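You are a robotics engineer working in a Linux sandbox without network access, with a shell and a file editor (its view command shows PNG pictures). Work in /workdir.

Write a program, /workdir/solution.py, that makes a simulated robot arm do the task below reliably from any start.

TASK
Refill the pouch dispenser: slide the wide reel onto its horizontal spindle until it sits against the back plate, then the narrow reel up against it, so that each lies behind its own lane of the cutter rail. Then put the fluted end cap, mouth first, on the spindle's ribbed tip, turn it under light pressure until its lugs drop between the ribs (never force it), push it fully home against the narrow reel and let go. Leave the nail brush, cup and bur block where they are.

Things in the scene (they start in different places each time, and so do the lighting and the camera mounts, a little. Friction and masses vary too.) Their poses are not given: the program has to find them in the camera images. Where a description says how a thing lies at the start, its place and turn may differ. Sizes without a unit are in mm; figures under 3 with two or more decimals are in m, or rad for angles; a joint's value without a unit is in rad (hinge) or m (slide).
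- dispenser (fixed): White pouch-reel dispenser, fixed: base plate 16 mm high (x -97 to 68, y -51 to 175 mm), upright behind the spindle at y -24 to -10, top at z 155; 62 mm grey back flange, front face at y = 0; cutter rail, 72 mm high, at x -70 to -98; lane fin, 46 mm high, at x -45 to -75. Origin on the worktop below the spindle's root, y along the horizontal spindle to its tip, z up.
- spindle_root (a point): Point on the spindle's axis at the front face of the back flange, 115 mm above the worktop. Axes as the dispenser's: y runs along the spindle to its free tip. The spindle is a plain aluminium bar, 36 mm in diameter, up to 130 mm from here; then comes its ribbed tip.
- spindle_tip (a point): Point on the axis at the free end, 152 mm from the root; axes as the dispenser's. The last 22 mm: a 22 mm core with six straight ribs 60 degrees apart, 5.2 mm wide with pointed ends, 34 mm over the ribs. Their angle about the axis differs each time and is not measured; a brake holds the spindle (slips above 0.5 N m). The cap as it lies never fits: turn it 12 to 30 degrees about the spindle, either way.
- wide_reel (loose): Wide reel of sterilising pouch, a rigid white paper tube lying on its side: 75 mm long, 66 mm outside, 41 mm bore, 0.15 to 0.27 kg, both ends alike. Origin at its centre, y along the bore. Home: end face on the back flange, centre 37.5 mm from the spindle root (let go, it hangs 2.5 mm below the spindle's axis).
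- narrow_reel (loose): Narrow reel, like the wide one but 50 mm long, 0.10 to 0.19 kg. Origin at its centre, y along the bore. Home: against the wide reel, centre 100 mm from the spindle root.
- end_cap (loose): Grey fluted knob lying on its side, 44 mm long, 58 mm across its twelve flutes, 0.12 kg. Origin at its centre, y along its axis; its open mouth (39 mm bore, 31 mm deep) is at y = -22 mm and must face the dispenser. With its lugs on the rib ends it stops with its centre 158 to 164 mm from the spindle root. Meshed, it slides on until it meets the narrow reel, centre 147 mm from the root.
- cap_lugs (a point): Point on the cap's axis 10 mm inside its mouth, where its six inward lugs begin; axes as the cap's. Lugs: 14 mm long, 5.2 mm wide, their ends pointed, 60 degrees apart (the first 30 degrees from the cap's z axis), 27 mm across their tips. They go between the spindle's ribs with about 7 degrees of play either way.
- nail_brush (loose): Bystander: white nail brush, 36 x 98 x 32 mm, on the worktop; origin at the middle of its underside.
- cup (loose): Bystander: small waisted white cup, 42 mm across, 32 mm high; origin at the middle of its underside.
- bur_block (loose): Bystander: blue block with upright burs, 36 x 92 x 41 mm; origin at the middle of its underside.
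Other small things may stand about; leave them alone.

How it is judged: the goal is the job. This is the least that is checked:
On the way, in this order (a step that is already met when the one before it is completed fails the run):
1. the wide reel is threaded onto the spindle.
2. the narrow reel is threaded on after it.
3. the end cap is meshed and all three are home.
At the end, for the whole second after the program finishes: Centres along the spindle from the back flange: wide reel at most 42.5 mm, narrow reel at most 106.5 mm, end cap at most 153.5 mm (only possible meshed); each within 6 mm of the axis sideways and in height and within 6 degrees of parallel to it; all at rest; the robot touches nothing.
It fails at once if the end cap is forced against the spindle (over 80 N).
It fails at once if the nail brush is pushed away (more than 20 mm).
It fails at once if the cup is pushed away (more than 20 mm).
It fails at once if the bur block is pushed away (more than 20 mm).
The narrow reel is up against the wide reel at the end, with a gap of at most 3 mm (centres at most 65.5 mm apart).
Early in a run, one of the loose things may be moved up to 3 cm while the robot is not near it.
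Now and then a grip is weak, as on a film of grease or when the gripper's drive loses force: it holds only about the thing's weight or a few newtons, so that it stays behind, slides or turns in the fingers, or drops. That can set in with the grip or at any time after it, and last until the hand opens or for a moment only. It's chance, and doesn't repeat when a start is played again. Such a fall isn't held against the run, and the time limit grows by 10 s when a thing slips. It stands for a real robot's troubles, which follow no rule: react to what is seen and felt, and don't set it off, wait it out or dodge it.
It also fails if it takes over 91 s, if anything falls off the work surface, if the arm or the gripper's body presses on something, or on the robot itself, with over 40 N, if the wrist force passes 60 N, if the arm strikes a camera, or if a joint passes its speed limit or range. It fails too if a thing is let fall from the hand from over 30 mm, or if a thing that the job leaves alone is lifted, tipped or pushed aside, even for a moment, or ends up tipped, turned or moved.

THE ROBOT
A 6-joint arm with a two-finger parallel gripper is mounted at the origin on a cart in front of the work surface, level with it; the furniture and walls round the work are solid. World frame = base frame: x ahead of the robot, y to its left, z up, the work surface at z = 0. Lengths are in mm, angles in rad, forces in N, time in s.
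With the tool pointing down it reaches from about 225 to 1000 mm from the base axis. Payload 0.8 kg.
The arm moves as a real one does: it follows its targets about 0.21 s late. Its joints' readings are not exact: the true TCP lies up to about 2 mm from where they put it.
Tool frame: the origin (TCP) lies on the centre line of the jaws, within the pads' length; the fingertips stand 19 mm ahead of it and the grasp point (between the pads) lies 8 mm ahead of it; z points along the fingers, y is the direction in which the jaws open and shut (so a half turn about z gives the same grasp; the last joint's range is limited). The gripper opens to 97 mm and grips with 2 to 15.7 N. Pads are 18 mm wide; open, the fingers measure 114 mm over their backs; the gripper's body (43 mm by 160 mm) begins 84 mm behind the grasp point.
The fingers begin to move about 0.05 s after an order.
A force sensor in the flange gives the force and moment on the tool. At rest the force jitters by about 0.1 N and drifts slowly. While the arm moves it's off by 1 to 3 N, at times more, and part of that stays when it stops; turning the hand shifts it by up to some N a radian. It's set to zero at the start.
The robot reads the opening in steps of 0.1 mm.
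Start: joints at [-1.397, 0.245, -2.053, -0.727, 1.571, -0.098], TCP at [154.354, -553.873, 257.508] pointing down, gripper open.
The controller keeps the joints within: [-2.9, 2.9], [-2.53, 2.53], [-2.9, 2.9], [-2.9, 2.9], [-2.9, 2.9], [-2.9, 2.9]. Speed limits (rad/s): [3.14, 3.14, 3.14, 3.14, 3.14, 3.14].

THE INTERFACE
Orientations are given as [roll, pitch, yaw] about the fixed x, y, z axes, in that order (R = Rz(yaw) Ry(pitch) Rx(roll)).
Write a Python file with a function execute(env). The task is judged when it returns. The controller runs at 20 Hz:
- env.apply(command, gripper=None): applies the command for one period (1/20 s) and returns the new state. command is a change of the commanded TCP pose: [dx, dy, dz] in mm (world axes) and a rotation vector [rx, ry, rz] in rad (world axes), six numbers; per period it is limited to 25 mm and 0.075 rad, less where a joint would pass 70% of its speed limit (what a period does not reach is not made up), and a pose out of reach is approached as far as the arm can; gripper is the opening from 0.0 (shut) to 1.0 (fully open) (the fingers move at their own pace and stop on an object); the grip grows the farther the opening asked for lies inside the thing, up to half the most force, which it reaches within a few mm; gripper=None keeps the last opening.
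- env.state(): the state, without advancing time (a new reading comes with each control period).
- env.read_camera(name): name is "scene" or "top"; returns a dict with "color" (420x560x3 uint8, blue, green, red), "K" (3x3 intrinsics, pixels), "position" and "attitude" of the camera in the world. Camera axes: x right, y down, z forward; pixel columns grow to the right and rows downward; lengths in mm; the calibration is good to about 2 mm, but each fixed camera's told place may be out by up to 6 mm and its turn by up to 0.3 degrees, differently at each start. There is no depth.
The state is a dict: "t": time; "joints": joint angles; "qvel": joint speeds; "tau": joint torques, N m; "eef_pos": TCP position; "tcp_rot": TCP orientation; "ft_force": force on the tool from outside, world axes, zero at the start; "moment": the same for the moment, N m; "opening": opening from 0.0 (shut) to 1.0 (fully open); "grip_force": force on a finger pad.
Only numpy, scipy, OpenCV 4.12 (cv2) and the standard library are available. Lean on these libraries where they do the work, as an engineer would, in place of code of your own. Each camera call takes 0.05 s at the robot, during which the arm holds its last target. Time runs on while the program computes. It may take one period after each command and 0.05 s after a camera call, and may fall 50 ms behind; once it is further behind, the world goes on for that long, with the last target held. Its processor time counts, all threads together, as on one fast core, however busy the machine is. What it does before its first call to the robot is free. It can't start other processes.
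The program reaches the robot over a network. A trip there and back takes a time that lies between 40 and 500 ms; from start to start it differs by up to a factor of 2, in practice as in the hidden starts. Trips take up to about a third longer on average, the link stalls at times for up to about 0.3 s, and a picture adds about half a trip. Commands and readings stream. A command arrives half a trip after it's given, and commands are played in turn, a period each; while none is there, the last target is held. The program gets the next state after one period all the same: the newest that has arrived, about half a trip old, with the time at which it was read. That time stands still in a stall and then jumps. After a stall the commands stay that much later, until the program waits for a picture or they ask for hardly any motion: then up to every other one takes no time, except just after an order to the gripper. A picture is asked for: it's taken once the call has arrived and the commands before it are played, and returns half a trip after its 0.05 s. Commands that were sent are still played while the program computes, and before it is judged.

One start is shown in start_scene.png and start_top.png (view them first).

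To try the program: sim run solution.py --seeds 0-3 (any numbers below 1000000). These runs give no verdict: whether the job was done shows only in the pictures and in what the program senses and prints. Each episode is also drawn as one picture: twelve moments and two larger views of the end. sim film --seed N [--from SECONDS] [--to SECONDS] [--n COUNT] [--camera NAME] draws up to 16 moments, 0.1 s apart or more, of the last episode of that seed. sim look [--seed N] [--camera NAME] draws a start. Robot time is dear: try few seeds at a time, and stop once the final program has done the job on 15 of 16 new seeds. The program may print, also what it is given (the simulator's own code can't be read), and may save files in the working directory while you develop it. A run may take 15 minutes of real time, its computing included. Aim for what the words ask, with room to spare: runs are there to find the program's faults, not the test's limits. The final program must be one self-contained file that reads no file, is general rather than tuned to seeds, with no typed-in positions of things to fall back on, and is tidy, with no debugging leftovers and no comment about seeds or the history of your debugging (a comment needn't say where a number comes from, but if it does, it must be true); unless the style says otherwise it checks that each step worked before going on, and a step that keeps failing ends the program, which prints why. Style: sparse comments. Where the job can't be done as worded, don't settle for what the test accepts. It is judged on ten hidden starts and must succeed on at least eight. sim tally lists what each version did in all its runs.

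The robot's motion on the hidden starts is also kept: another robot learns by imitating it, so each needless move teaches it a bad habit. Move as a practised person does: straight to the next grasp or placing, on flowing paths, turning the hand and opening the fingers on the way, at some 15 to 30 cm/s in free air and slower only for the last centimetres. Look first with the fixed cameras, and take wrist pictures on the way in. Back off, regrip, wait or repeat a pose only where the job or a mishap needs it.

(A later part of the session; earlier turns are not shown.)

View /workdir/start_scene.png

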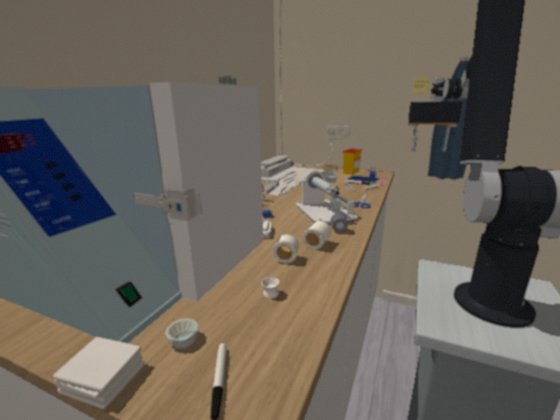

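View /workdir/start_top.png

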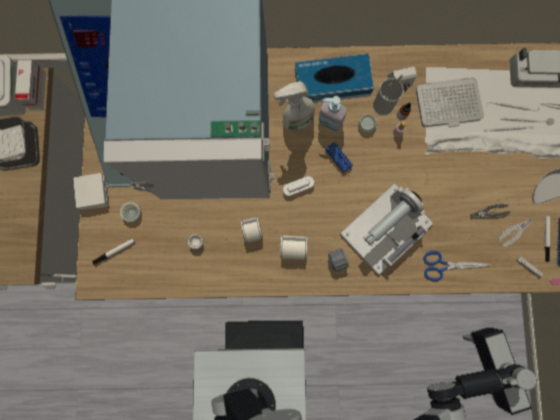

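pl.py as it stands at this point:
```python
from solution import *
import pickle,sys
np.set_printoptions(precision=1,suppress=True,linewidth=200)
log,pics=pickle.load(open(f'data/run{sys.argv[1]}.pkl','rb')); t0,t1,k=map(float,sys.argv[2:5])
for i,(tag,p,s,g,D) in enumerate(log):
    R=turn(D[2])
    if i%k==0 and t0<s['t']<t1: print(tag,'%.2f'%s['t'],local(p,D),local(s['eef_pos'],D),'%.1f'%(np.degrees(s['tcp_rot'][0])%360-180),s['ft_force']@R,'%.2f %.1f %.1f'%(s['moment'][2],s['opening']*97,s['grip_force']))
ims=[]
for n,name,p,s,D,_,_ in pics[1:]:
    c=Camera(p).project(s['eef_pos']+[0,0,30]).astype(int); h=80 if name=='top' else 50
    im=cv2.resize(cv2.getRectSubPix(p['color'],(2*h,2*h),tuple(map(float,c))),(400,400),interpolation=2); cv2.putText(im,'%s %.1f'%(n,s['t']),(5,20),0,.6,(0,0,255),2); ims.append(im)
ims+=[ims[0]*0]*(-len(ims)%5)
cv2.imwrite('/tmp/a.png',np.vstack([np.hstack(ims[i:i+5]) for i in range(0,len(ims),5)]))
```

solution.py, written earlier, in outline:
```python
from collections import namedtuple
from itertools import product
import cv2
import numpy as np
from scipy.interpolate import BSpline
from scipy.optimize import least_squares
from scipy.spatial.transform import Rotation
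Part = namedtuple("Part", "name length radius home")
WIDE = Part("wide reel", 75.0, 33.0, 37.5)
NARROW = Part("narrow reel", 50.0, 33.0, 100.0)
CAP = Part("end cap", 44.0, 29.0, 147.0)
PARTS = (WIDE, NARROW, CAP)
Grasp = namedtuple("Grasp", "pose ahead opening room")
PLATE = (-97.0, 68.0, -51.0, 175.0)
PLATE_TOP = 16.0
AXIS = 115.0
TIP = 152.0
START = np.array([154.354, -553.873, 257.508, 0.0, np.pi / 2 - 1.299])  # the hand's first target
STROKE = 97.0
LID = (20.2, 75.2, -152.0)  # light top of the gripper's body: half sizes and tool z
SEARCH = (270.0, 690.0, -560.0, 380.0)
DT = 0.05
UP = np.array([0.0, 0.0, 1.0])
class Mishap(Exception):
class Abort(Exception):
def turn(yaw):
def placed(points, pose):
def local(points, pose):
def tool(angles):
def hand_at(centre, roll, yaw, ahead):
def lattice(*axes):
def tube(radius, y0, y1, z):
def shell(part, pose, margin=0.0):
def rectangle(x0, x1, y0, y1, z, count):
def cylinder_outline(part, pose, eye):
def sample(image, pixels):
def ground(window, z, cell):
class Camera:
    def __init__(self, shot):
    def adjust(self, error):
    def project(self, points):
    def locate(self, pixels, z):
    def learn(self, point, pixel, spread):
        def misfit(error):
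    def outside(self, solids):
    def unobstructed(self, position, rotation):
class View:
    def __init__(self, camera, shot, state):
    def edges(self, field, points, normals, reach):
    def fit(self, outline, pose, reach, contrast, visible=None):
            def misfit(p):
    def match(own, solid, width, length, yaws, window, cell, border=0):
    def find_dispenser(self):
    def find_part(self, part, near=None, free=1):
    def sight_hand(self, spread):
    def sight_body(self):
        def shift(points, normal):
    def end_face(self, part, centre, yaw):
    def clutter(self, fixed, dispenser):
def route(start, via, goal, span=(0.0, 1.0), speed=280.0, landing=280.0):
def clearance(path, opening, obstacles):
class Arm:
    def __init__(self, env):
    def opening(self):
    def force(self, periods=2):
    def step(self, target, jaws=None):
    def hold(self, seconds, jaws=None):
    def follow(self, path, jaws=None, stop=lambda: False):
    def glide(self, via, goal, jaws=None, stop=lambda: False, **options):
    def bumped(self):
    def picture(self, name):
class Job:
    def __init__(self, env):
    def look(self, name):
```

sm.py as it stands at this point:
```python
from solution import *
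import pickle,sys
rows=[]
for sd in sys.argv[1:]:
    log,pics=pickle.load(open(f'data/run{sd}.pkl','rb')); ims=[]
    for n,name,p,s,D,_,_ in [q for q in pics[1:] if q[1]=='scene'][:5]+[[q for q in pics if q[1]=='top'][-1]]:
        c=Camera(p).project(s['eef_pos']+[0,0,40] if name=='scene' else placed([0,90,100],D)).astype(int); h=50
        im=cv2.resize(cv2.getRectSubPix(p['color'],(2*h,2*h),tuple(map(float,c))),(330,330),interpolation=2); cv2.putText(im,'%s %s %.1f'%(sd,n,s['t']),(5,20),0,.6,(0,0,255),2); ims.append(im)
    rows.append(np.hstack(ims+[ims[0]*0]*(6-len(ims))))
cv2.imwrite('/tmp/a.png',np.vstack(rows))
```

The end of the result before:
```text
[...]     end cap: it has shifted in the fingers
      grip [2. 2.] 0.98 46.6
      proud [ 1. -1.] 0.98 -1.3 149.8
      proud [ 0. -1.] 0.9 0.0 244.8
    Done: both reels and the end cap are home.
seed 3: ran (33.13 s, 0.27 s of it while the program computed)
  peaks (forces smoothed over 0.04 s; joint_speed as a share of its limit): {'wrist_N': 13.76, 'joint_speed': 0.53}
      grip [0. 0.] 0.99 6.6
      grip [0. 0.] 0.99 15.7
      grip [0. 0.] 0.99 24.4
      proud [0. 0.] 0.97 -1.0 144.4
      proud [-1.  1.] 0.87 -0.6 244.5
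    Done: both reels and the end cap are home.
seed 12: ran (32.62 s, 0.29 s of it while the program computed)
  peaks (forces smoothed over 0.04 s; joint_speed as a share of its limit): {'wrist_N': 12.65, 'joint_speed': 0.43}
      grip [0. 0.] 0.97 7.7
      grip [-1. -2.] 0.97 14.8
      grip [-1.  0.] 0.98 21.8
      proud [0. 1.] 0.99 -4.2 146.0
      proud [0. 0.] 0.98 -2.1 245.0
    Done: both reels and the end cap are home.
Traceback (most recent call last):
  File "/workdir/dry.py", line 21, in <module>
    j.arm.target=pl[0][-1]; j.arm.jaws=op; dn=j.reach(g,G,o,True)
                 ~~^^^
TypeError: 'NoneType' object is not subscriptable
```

```bash
cd /workdir; python3 pl.py 2 12.6 17.5 3; echo; python3 pl.py 2 28.5 33 3; echo; python3 pl.py 14 22 25 2; echo; python3 pl.py 14 33.5 38 3
```

View /tmp/a.png

```text
pick 12.68 [ 71.1 304.6  35. ] [ 70.3 300.1  49.8] 0.3 [-2.2 -0.6  0.6] 0.03 92.0 0.0
pick 12.83 [ 71.1 304.6  35. ] [ 70.4 302.1  39.5] 0.1 [-1.9 -0.1  0.7] 0.05 92.0 0.0
pick 12.97 [ 71.1 304.6  35. ] [ 70.8 303.4  36.6] 0.1 [-1.8 -0.6  0.1] 0.04 90.9 0.0
pick 13.13 [ 71.1 304.6  35. ] [ 71.2 304.1  35.8] 0.1 [-1.8 -0.7  0.1] 0.04 71.1 0.0
carry 13.28 [ 71.1 304.6  39.3] [ 71.1 304.3  35.6] 0.1 [-3.3 -0.2  3.7] 0.04 66.2 7.8
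carry 13.43 [ 71.1 304.6  62. ] [ 71.2 304.4  35.5] 0.1 [-2.3 -1.   0.2] 0.02 66.3 4.0
carry 13.58 [ 71.1 304.6  96.9] [ 70.2 305.9  37.4] -0.5 [-1.8 -1.9 -2.3] 0.02 66.3 4.0
carry 13.72 [ 69.3 302.4 119.7] [ 69.7 306.6  55.9] -0.7 [-2.4 -0.3 -3.4] 0.02 66.2 7.9
carry 13.88 [ 56.4 286.6 129.7] [ 68.6 308.3  85.6] -0.8 [-1.7 -0.1 -1.6] 0.02 66.2 7.8
carry 14.03 [ 41.7 268.5 130.7] [ 66.6 307.1 108.3] -0.8 [-0.8 -0.6 -1.6] 0.01 66.2 7.8
carry 14.18 [ 27.3 250.2 128.7] [ 57.5 294.9 120.7] -0.7 [-0.8 -0.3 -0.8] -0.00 66.2 7.8
carry 14.33 [ 14.5 230.9 126. ] [ 44.3 278.5 124.1] -0.7 [ 0.6  0.3 -2.7] 0.01 66.2 7.8
carry 14.47 [  4.9 211.1 122.5] [ 32.5 261.9 126.8] -0.3 [-1.  -0.3 -1.5] 0.01 66.2 7.8
carry 14.63 [  0.2 191.2 118.1] [ 18.8 240.6 125.3] -0.2 [-0.5  0.8 -0.9] 0.01 66.2 7.8
carry 14.77 [  0. 187. 117.] [ 10.1 222.9 122.3] -0.2 [-0.2  1.2 -1.3] -0.01 66.2 7.8
carry 14.93 [  0. 187. 117.] [  4.1 203.3 118.2] -0.1 [-0.4  0.2 -2.5] -0.00 66.2 7.8
slide 15.48 [  0. 183. 117.] [  0.1 187.2 117. ] -0.0 [ 0.5  0.3 -0.8] -0.01 66.2 7.8
slide 15.62 [ -0. 177. 117.] [ -0.  186.5 116.9] -0.0 [ 0.4  0.6 -1.2] -0.01 66.2 7.8
slide 15.78 [ -0. 171. 117.] [ -0.  182.8 117. ] -0.0 [ 0.5  0.6 -1.8] -0.01 66.2 7.8
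slide 15.93 [ -0. 165. 117.] [  0.  176.9 117. ] 0.0 [ 0.6  0.6 -1.3] -0.01 66.2 7.9
slide 16.07 [  0. 159. 117.] [ -0.  171.4 117. ] -0.0 [ 0.1  0.6 -1.6] 0.00 66.2 7.9
slide 16.22 [ -0. 153. 117.] [ -0.  165.8 117. ] -0.0 [ 0.1 -0.5 -1.5] 0.03 66.2 7.8
slide 16.37 [ -0. 147. 117.] [ -0.  159.8 117. ] -0.0 [ 0.3  0.  -1.5] 0.01 66.2 7.9
slide 16.53 [  0.  130.5 117. ] [  0.  153.3 116.9] 0.0 [-0.   2.9 -1.5] -0.00 66.2 7.9
slide 16.67 [ -0. 114. 117.] [  0.1 146.3 116.8] -0.0 [ 0.3  0.5 -2.9] -0.01 66.2 7.8
slide 16.79 [  0.  105.5 117. ] [  0.2 133.9 117.3] 0.0 [-0.2 -0.1 -2.1] -0.00 66.2 7.8
slide 16.98 [  0.  102.5 117. ] [  0.8 115.8 117.7] 0.1 [1.4 5.3 4.7] -0.00 66.2 7.8
back_out 17.13 [  0.  103.2 117. ] [  1.1 109.1 117.9] 0.1 [0.7 7.4 7.3] 0.01 66.2 7.8
back_out 17.28 [ -0.  110.4 117. ] [  1.  104.8 117.9] 0.1 [1.3 5.3 5.6] -0.01 66.2 7.8
back_out 17.43 [  0.  122.8 117. ] [  0.9 102.8 117.7] 0.1 [1.3 4.5 4.2] -0.02 66.2 7.9

turn_on 28.57 [  0.5 165.5 118.4] [  0.4 169.7 118.4] -11.0 [ 0.5 -0.3 -1.6] 0.01 58.2 7.8
turn_on 28.71 [  0.5 164.6 118.4] [  0.7 167.4 118.4] -12.7 [ 0.8 -1.  -1.4] 0.01 58.2 7.8
turn_on 28.86 [  0.5 163.6 118.4] [  0.6 166.  118.4] -13.5 [ 0.9  0.3 -1.1] 0.01 58.2 7.8
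turn_on 29.02 [  0.5 162.7 118.4] [  0.5 164.8 118.4] -14.0 [ 0.2  0.4 -1.9] -0.02 58.2 7.8
turn_on 29.16 [  0.5 161.7 118.4] [  0.4 163.9 118.4] -14.3 [ 0.5 -0.2 -1.5] -0.01 58.2 7.8
turn_on 29.32 [  0.5 160.8 118.4] [  0.5 162.9 118.4] -14.6 [-0.   0.1 -1.9] 0.01 58.2 7.8
turn_on 29.47 [  0.5 159.8 118.4] [  0.5 161.9 118.4] -14.9 [ 0.2 -0.1 -1.1] -0.00 58.2 7.8
turn_on 29.62 [  0.5 158.9 118.4] [  0.6 161.2 118.3] -15.2 [ 0.5  0.8 -1.6] -0.03 58.2 7.8
turn_on 29.76 [  0.6 158.2 118.4] [  0.5 160.5 118.2] -15.4 [-0.2  1.7 -1.8] -0.06 58.2 7.9
turn_on 29.92 [  0.6 157.5 118.4] [  0.5 159.7 118.1] -15.7 [-0.3  1.9 -2.5] -0.03 58.2 7.9
turn_on 30.07 [  0.6 156.9 118.4] [  0.5 158.9 118.1] -16.1 [ 0.7  2.  -2.3] -0.08 58.2 7.9
turn_on 30.22 [  0.7 156.3 118.4] [  0.5 158.1 118.1] -16.9 [ 0.6  3.2 -2.3] -0.10 58.2 7.9
turn_on 30.37 [  0.7 155.9 118.4] [  0.5 157.3 118.2] -18.0 [ 0.5  2.7 -2.1] -0.11 58.2 7.9
turn_on 30.52 [  0.8 155.3 118.3] [  0.6 156.6 118.2] -19.4 [ 0.3  2.9 -2.2] -0.11 58.2 7.9
turn_on 30.63 [  0.8 154.6 118.3] [  0.7 156.2 118.3] -20.5 [-0.4  2.9 -2.2] -0.11 58.2 7.9
turn_on 30.63 [  0.8 153.9 118.3] [  0.7 156.2 118.3] -20.5 [-0.4  2.9 -2.2] -0.11 58.2 7.9
turn_on 30.95 [  0.8 153.2 118.3] [  0.9 155.1 118.2] -22.6 [ 0.1  2.4 -2.7] -0.13 58.2 7.9
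turn_on 31.12 [  0.8 152.1 118.3] [  0.9 154.8 118.3] -22.8 [ 0.7  2.2 -2.7] -0.13 58.2 7.9
turn_on 31.27 [  0.8 150.9 118.3] [  0.9 154.1 118.4] -23.2 [ 1.1  2.2 -3.1] -0.11 58.2 7.9
turn_on 31.40 [  0.8 149.5 118.3] [  0.9 153.4 118.5] -23.5 [ 1.   2.4 -3. ] -0.14 58.2 7.9
turn_on 31.57 [  0.8 148.  118.3] [  0.9 152.5 118.4] -23.7 [ 0.4  2.7 -2.7] -0.17 58.2 7.9
turn_on 31.72 [  0.8 146.6 118.3] [  1.1 151.6 118.4] -23.7 [-0.1  3.1 -1.7] -0.19 58.2 7.9
turn_on 31.87 [  0.8 145.2 118.3] [  1.3 150.6 118.4] -23.8 [-1.4  3.6 -1.2] -0.23 58.2 7.9
back_out 32.43 [  0.8 144.7 118.3] [  1.8 148.6 117.8] -24.0 [-6.2 12.4  7.1] -0.97 58.2 7.9
back_out 32.57 [  0.7 149.4 118.4] [  1.8 148.1 117.7] -24.0 [-5.1 12.2  6.7] -0.99 58.2 7.8
back_out 32.73 [  0.5 159.4 118.4] [  1.8 148.1 117.7] -24.0 [-5.3 12.3  7. ] -0.98 58.2 7.8
back_out 32.88 [  0.2 171.7 118.4] [  1.8 148.2 117.7] -24.0 [-3.6  9.1  7.5] -0.72 58.2 7.8

pick 22.04 [324.5 434.6  33.1] [307.6 423.5  95.6] 0.3 [-0.1  1.   0.5] -0.00 84.0 0.0
pick 22.14 [324.5 434.6  31. ] [316.4 430.4  81.9] 0.2 [ 0.3  0.  -0.5] 0.00 84.0 0.0
pick 22.24 [324.5 434.6  31. ] [319.6 433.6  67. ] 0.0 [-0.3  1.4  0.1] 0.00 84.0 0.0
pick 22.34 [324.5 434.6  31. ] [320.8 434.8  54. ] -0.0 [-0.6 -0.1  0.9] 0.01 84.0 0.0
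pick 22.43 [324.5 434.6  31. ] [321.3 435.2  45.4] -0.1 [-0.1  1.3 -0.7] 0.03 84.0 0.0
pick 22.54 [324.5 434.6  31. ] [322.6 434.9  37.1] -0.1 [ 0.9 -0.2 -0.5] 0.01 84.0 0.0
pick 22.64 [324.5 434.6  31. ] [323.4 434.7  33.7] -0.0 [ 0.3 -0.4 -0.4] -0.00 80.8 0.0
pick 22.74 [324.5 434.6  31. ] [324.  434.6  32.4] 0.0 [ 0.7  0.1 -0. ] -0.00 67.8 0.0
carry 22.84 [324.5 434.6  35.4] [324.5 434.3  32.2] 0.1 [-2.5  1.8  8.2] 0.02 58.4 7.8
carry 22.92 [324.5 434.6  48.4] [324.5 434.3  32.2] 0.1 [-3.2  1.8  7.6] 0.03 58.4 7.8
carry 23.04 [324.5 434.6  70.2] [324.5 434.3  32.2] 0.1 [-3.   1.9  7.6] 0.03 58.4 7.8
carry 23.14 [324.5 434.6  97. ] [324.5 434.3  32.2] 0.1 [-2.   1.2  7.2] 0.04 58.4 7.8
carry 23.25 [315.6 428.6 118.9] [323.2 435.5  35.4] -0.5 [-0.4  0.5 -2.4] 0.00 58.4 7.8
carry 23.34 [294.  413.8 125.4] [323.4 435.3  47.9] -0.5 [-0.7  0.  -1.9] -0.00 58.2 7.9
carry 23.44 [271.7 398.7 128.4] [323.2 435.5  67.9] -0.6 [-1.1  1.7 -2.4] 0.00 58.2 7.8
carry 23.53 [249.4 383.5 129.9] [322.7 434.9  89.4] -0.4 [ 1.7  0.1 -0.3] -0.01 58.2 7.8
carry 23.64 [227.  368.3 130.6] [315.5 425.1 111. ] 0.3 [ 2.   0.5 -1.5] 0.02 58.2 7.8
carry 23.74 [204.6 353.1 130.8] [299.5 412.  121.8] 0.5 [ 0.5 -0.7 -1.2] -0.02 58.2 7.9
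carry 23.84 [182.3 337.9 130.5] [278.8 398.  126.5] 0.4 [ 1.   0.8 -1. ] 0.01 58.2 7.8
carry 23.93 [159.9 322.7 129.9] [258.8 384.4 128.7] 0.3 [ 0.6  0.5 -1.5] 0.01 58.2 7.8
carry 24.03 [137.6 307.3 129.2] [236.4 369.4 129.6] 0.1 [-0.2 -0.  -2.5] 0.01 58.2 7.8
carry 24.13 [115.5 291.8 128.4] [213.8 354.3 129.8] 0.0 [ 0.8  0.2 -3.3] 0.01 58.2 7.8
carry 24.24 [ 93.6 275.9 127.4] [189.6 337.5 129.7] 0.0 [ 0.6 -0.1 -1.3] -0.00 58.2 7.8
carry 24.32 [ 72.  259.6 126.3] [171.  324.6 129.4] 0.0 [-0.8  0.5 -0.9] 0.00 58.2 7.9
carry 24.44 [ 50.8 242.7 125. ] [144.8 307.  129.6] 0.1 [ 0.1 -0.1  0.1] -0.01 58.2 7.9
carry 24.54 [ 30.4 225.1 123.4] [121.8 293.6 129.4] 0.1 [ 1.   2.  -1.3] 0.00 58.2 7.8
carry 24.62 [ 12.8 207.1 121.2] [103.5 280.8 129.1] 0.1 [-0.3  0.6 -1.1] 0.00 58.2 7.8
carry 24.74 [  2.7 193.1 119. ] [ 78.7 261.4 128.2] 0.1 [ 0.9  0.3 -1. ] -0.00 58.2 7.8
carry 24.83 [  0.1 185.1 117.3] [ 59.6 245.7 127. ] 0.1 [ 0.1 -0.4 -1.7] -0.01 58.2 7.8
carry 24.93 [  0. 184. 117.] [ 39.9 228.2 125.4] 0.1 [ 0.8  0.1 -1.3] 0.02 58.2 7.8

turn_on 33.59 [  0.5 165.  116.9] [  0.9 168.  116.8] -12.4 [ 0.1  1.7 -0.4] -0.02 58.2 7.9
turn_on 33.74 [  0.5 164.3 116.9] [  1.2 166.1 117.1] -13.4 [2.  2.5 1. ] -0.02 58.2 7.9
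turn_on 33.90 [  0.6 163.7 116.9] [  1.  165.4 116.9] -14.3 [1.2 2.1 0.4] -0.03 58.2 7.9
turn_on 34.04 [  0.6 163.1 116.9] [  0.7 164.8 116.8] -15.2 [2.2 1.9 1.1] -0.03 58.2 7.9
turn_on 34.16 [  0.7 162.5 116.9] [  0.5 164.2 116.8] -16.2 [1.8 2.3 0.7] -0.05 58.2 7.9
turn_on 34.33 [  0.7 162.  116.9] [  0.5 163.3 117. ] -17.7 [1.8 2.5 1. ] -0.08 58.2 7.9
turn_on 34.48 [  0.8 161.5 116.8] [  0.6 162.6 117. ] -19.3 [2.  1.7 1.9] -0.10 58.2 7.9
turn_on 34.65 [  0.8 160.8 116.8] [  0.7 162.1 117. ] -20.7 [1.5 2.2 1.5] -0.10 58.2 7.9
turn_on 34.78 [  0.9 160.1 116.8] [  0.7 161.8 116.9] -21.8 [1.2 1.7 1.7] -0.13 58.2 7.9
turn_on 34.92 [  0.9 159.5 116.8] [  0.7 161.4 116.8] -23.0 [1.2 2.4 2.4] -0.14 58.2 7.9
turn_on 35.09 [  0.9 159.2 116.8] [  0.8 160.8 116.7] -24.6 [0.8 3.5 1.9] -0.18 58.2 7.9
turn_on 35.22 [  1.  159.1 116.7] [  0.8 160.5 116.5] -25.6 [1.  3.9 2.1] -0.26 58.2 7.9
turn_on 35.39 [  1.  159.2 116.7] [  0.8 160.2 116.3] -27.2 [0.7 4.2 1.6] -0.39 58.2 7.9
turn_on 35.55 [  1.1 159.3 116.7] [  0.8 160.  116.1] -28.8 [0.5 5.2 1.3] -0.44 58.2 7.9
turn_on 35.61 [  1.1 159.5 116.7] [  0.8 159.9 116.1] -29.4 [0.2 5.2 0.6] -0.45 58.2 7.9
turn_on 35.83 [  1.2 159.7 116.6] [  1.  159.5 116.5] -31.7 [0.6 5.7 2.1] -0.52 58.2 7.8
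turn_on 35.98 [  1.2 159.9 116.6] [  1.  159.5 116.5] -33.1 [0.7 4.7 0.8] -0.48 58.2 7.8
turn_on 36.13 [  1.3 160.1 116.6] [  1.  159.6 116.5] -34.6 [0.4 4.2 0. ] -0.42 58.2 7.8
turn_on 36.29 [  1.3 160.1 116.5] [  1.  159.5 116.7] -36.2 [ 0.2  2.6 -0.3] -0.26 58.2 7.9
turn_on 36.45 [  1.3 159.5 116.5] [  1.1 159.2 116.9] -37.8 [-0.3  1.3 -1. ] -0.08 58.2 7.9
turn_on 36.60 [  1.3 158.8 116.5] [  1.2 159.2 117. ] -39.3 [-0.1  0.1 -0.7] 0.02 58.2 7.9
turn_on 36.74 [  1.4 157.8 116.5] [  1.3 159.4 116.8] -40.7 [ 0.2 -0.  -1. ] -0.03 58.2 7.9
turn_on 36.89 [  1.4 156.9 116.5] [  1.5 159.1 116.6] -41.7 [ 0.5  0.9 -0.2] -0.05 58.2 7.8
turn_on 37.04 [  1.4 156.3 116.5] [  1.5 158.6 116.5] -42.2 [1.  1.7 0.7] -0.20 58.2 7.8
turn_on 37.19 [  1.4 155.6 116.4] [  1.5 158.1 116.4] -42.5 [1.1 3.2 2. ] -0.40 58.2 7.8
turn_on 37.34 [  1.4 155.4 116.4] [  1.3 157.5 116.3] -42.9 [0.8 4.4 2.5] -0.57 58.2 7.8
turn_on 37.49 [  1.5 155.4 116.4] [  1.2 156.8 116.2] -43.7 [0.6 5.6 3. ] -0.66 58.2 7.8
turn_on 37.64 [  1.5 155.6 116.3] [  1.2 156.4 116.1] -45.0 [0.1 6.1 2.8] -0.66 58.2 7.8
turn_on 37.80 [  1.5 155.6 116.3] [  1.4 156.1 116.1] -46.4 [1.4 4.7 2.7] -0.58 58.2 7.8
turn_on 37.94 [  1.6 155.1 116.2] [  1.8 155.8 116.2] -47.8 [2.3 3.9 3. ] -0.54 58.2 7.8
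```

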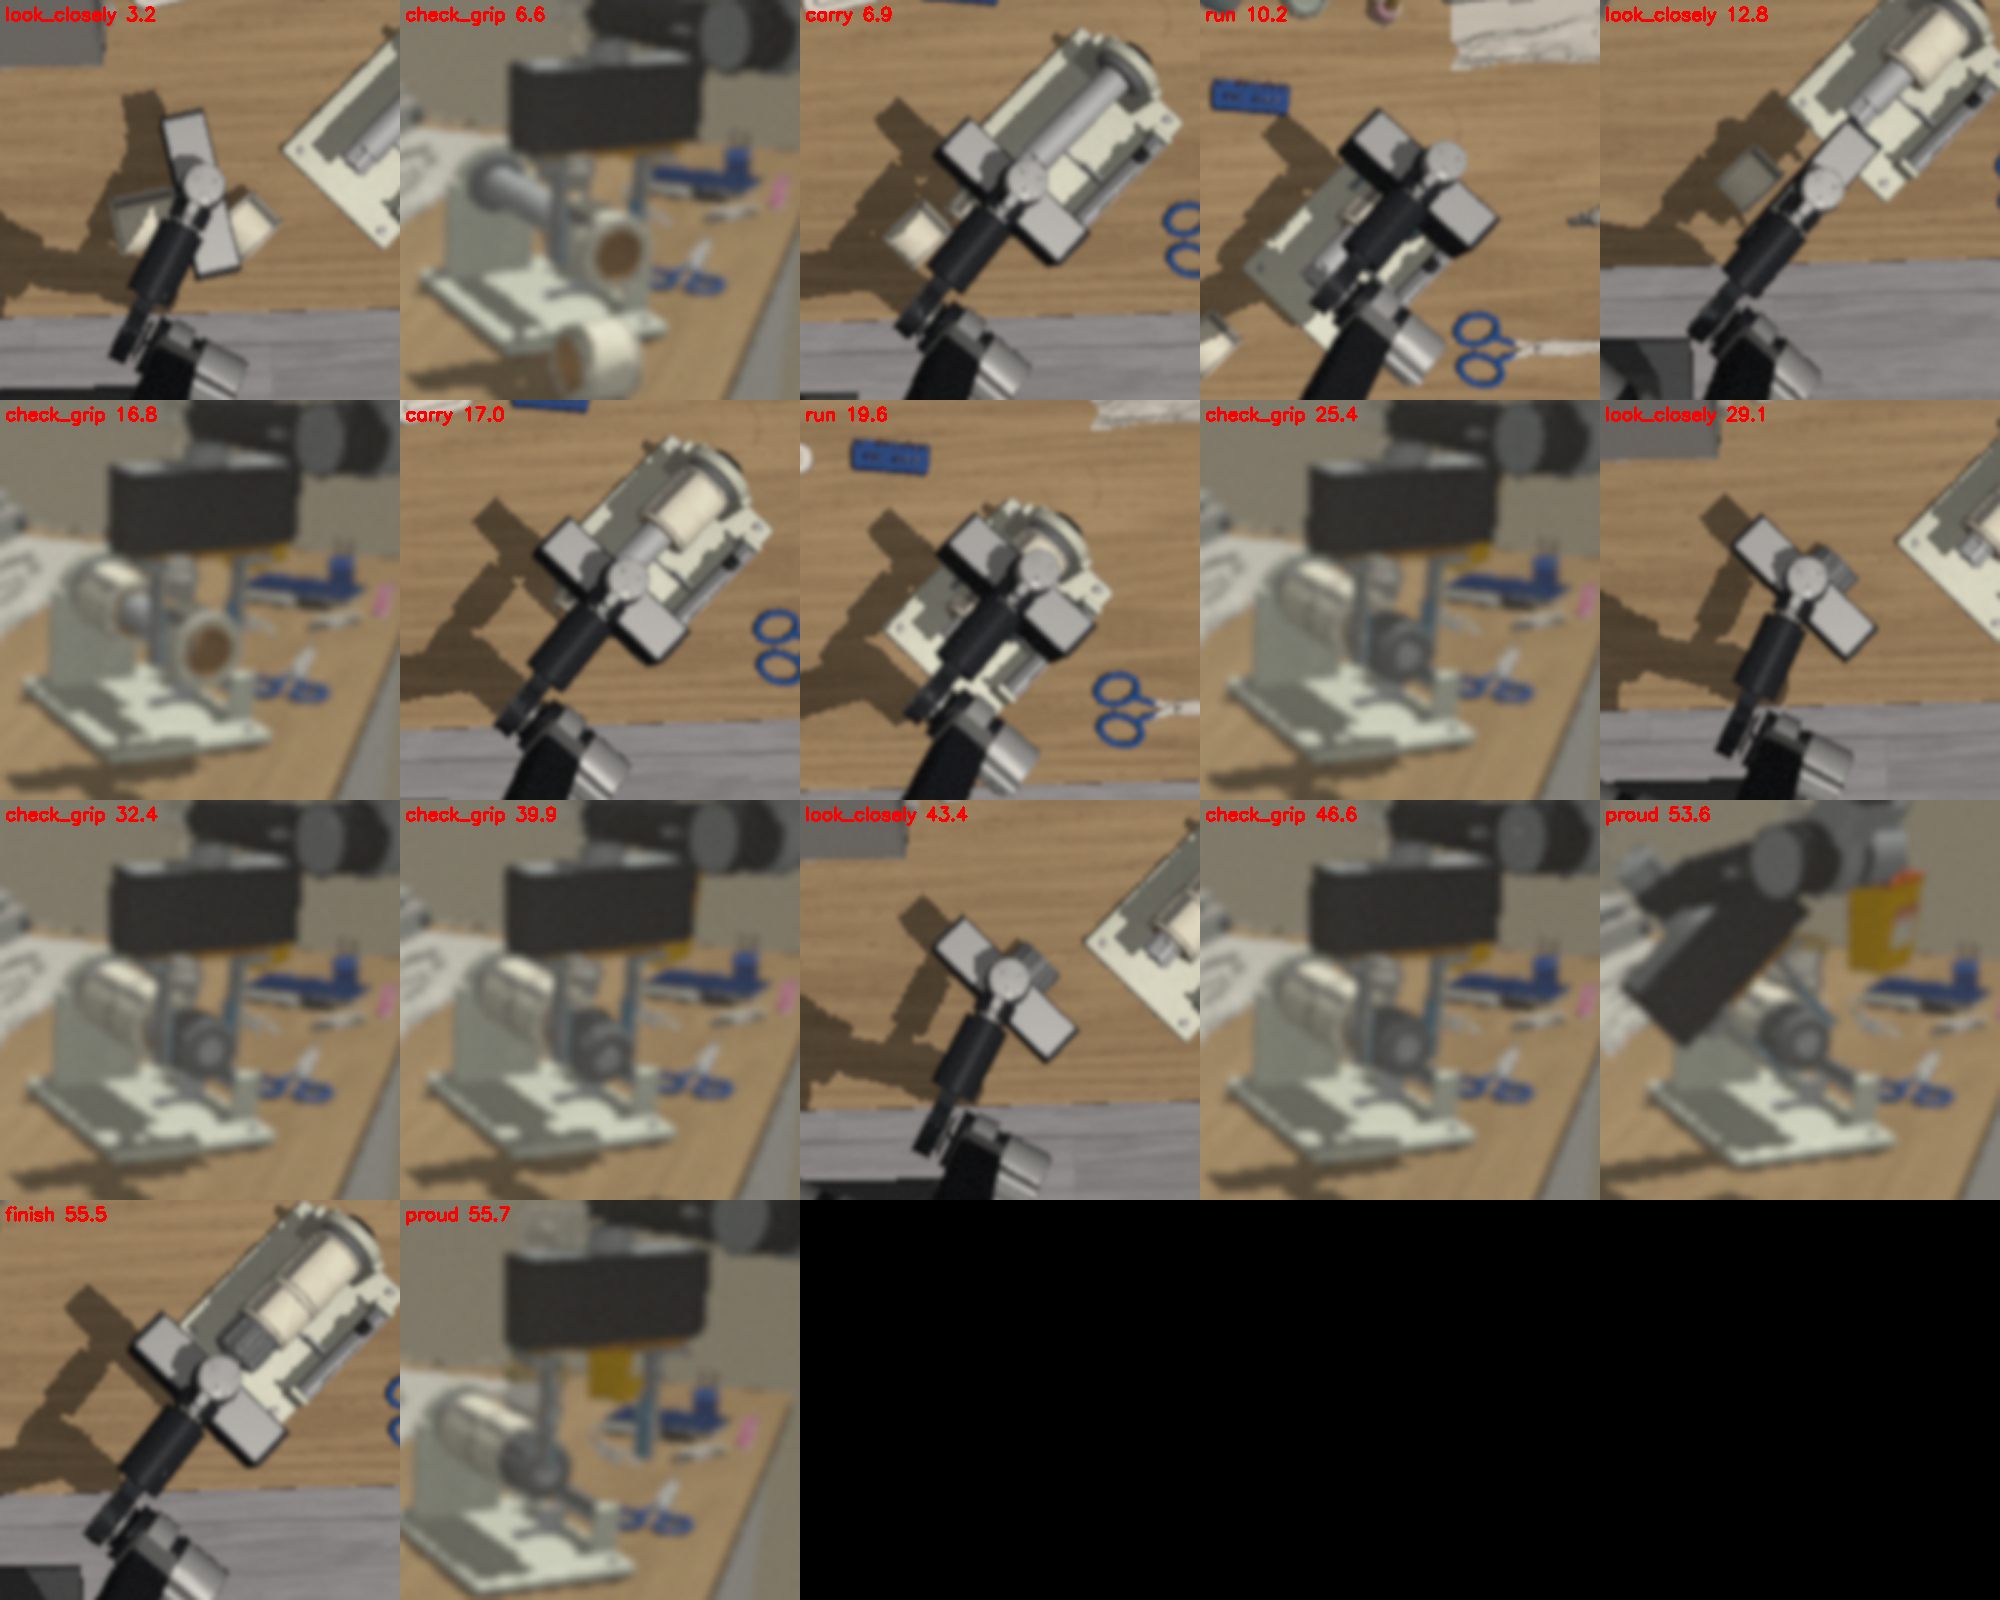

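```bash
cd /workdir; python3 -c "import matplotlib" ; cat > tm.py <<'E'
from solution import *
import pickle,sys
np.set_printoptions(precision=1,suppress=True,linewidth=200)
A=[];B=[]
for sd in (0,2,3,6,12,14):
    log,pics=pickle.load(open(f'data/run{sd}.pkl','rb'))
    for i in range(1,len(log)):
        if log[i][0] in('turn_on','slide'):
            s,s0=log[i][2],log[i-3][2]; z=Rotation.from_euler('xyz',s['tcp_rot']).apply([0,0,1]); df=s['ft_force']-s0['ft_force']
            if np.linalg.norm(df)>3: A.append(np.cross(z,df));B.append(s['moment']-s0['moment'])
A=np.array(A).ravel();B=np.array(B).ravel();print('L',A@B/(A@A))
W,H=640,330; ims=[]
for sd in sys.argv[1:]:
    log,pics=pickle.load(open(f'data/run{sd}.pkl','rb')); segs=[];prev=''
    for l in log:
        if l[0]=='turn_on':
            if prev!='turn_on': segs.append([])
            segs[-1].append(l)
        prev=l[0]
    for seg in segs:
        rows=[]
        for n,p,s,g,D in seg:
            R=Rotation.from_euler('xyz',s['tcp_rot']); F=s['ft_force']; M=s['moment']-np.cross(R.apply([0,0,.175]),F)
            rows.append(np.r_[local(s['eef_pos'],D)[1],np.degrees(s['tcp_rot'][0])%360-180,F@turn(D[2]),R.inv().apply(M)])
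        r=np.array(rows); r[:,2:]-=r[12:20,2:].mean(0); r[:,2:]=cv2.blur(r[:,2:],(1,5)); r=r[14:]
        im=np.full((H,W,3),255,'u1'); x=np.arange(len(r))*W/130
        for k in range(-5,8): cv2.line(im,(0,190-25*k),(W,190-25*k),(225,225,225) if k else (120,120,120))
        for y,c in (((r[:,0]-156)/2,(0,0,0)),(r[:,1]/10,(160,160,160)),(r[:,3],(0,0,255)),(r[:,2],(255,200,0)),(r[:,4],(0,200,255)),(r[:,5]*20,(0,160,0)),(r[:,6]*20,(255,0,255))):
            cv2.polylines(im,[np.c_[x,190-25*y].astype('i4')],False,c,2 if c[0]!=255 or c[2] else 1,cv2.LINE_AA)
        cv2.putText(im,sd,(5,20),0,.7,(0,0,0),2); ims.append(im)
ims+=[ims[0]*0]*(-len(ims)%3)
cv2.imwrite('/tmp/a.png',np.vstack([np.hstack(ims[i:i+3]) for i in range(0,len(ims),3)]))
E
python3 tm.py 0 2 3 6 12 14
```

View /tmp/a.png

```text
L 0.16771182121088707
Traceback (most recent call last):
  File "<string>", line 1, in <module>
    import matplotlib
ModuleNotFoundError: No module named 'matplotlib'
```

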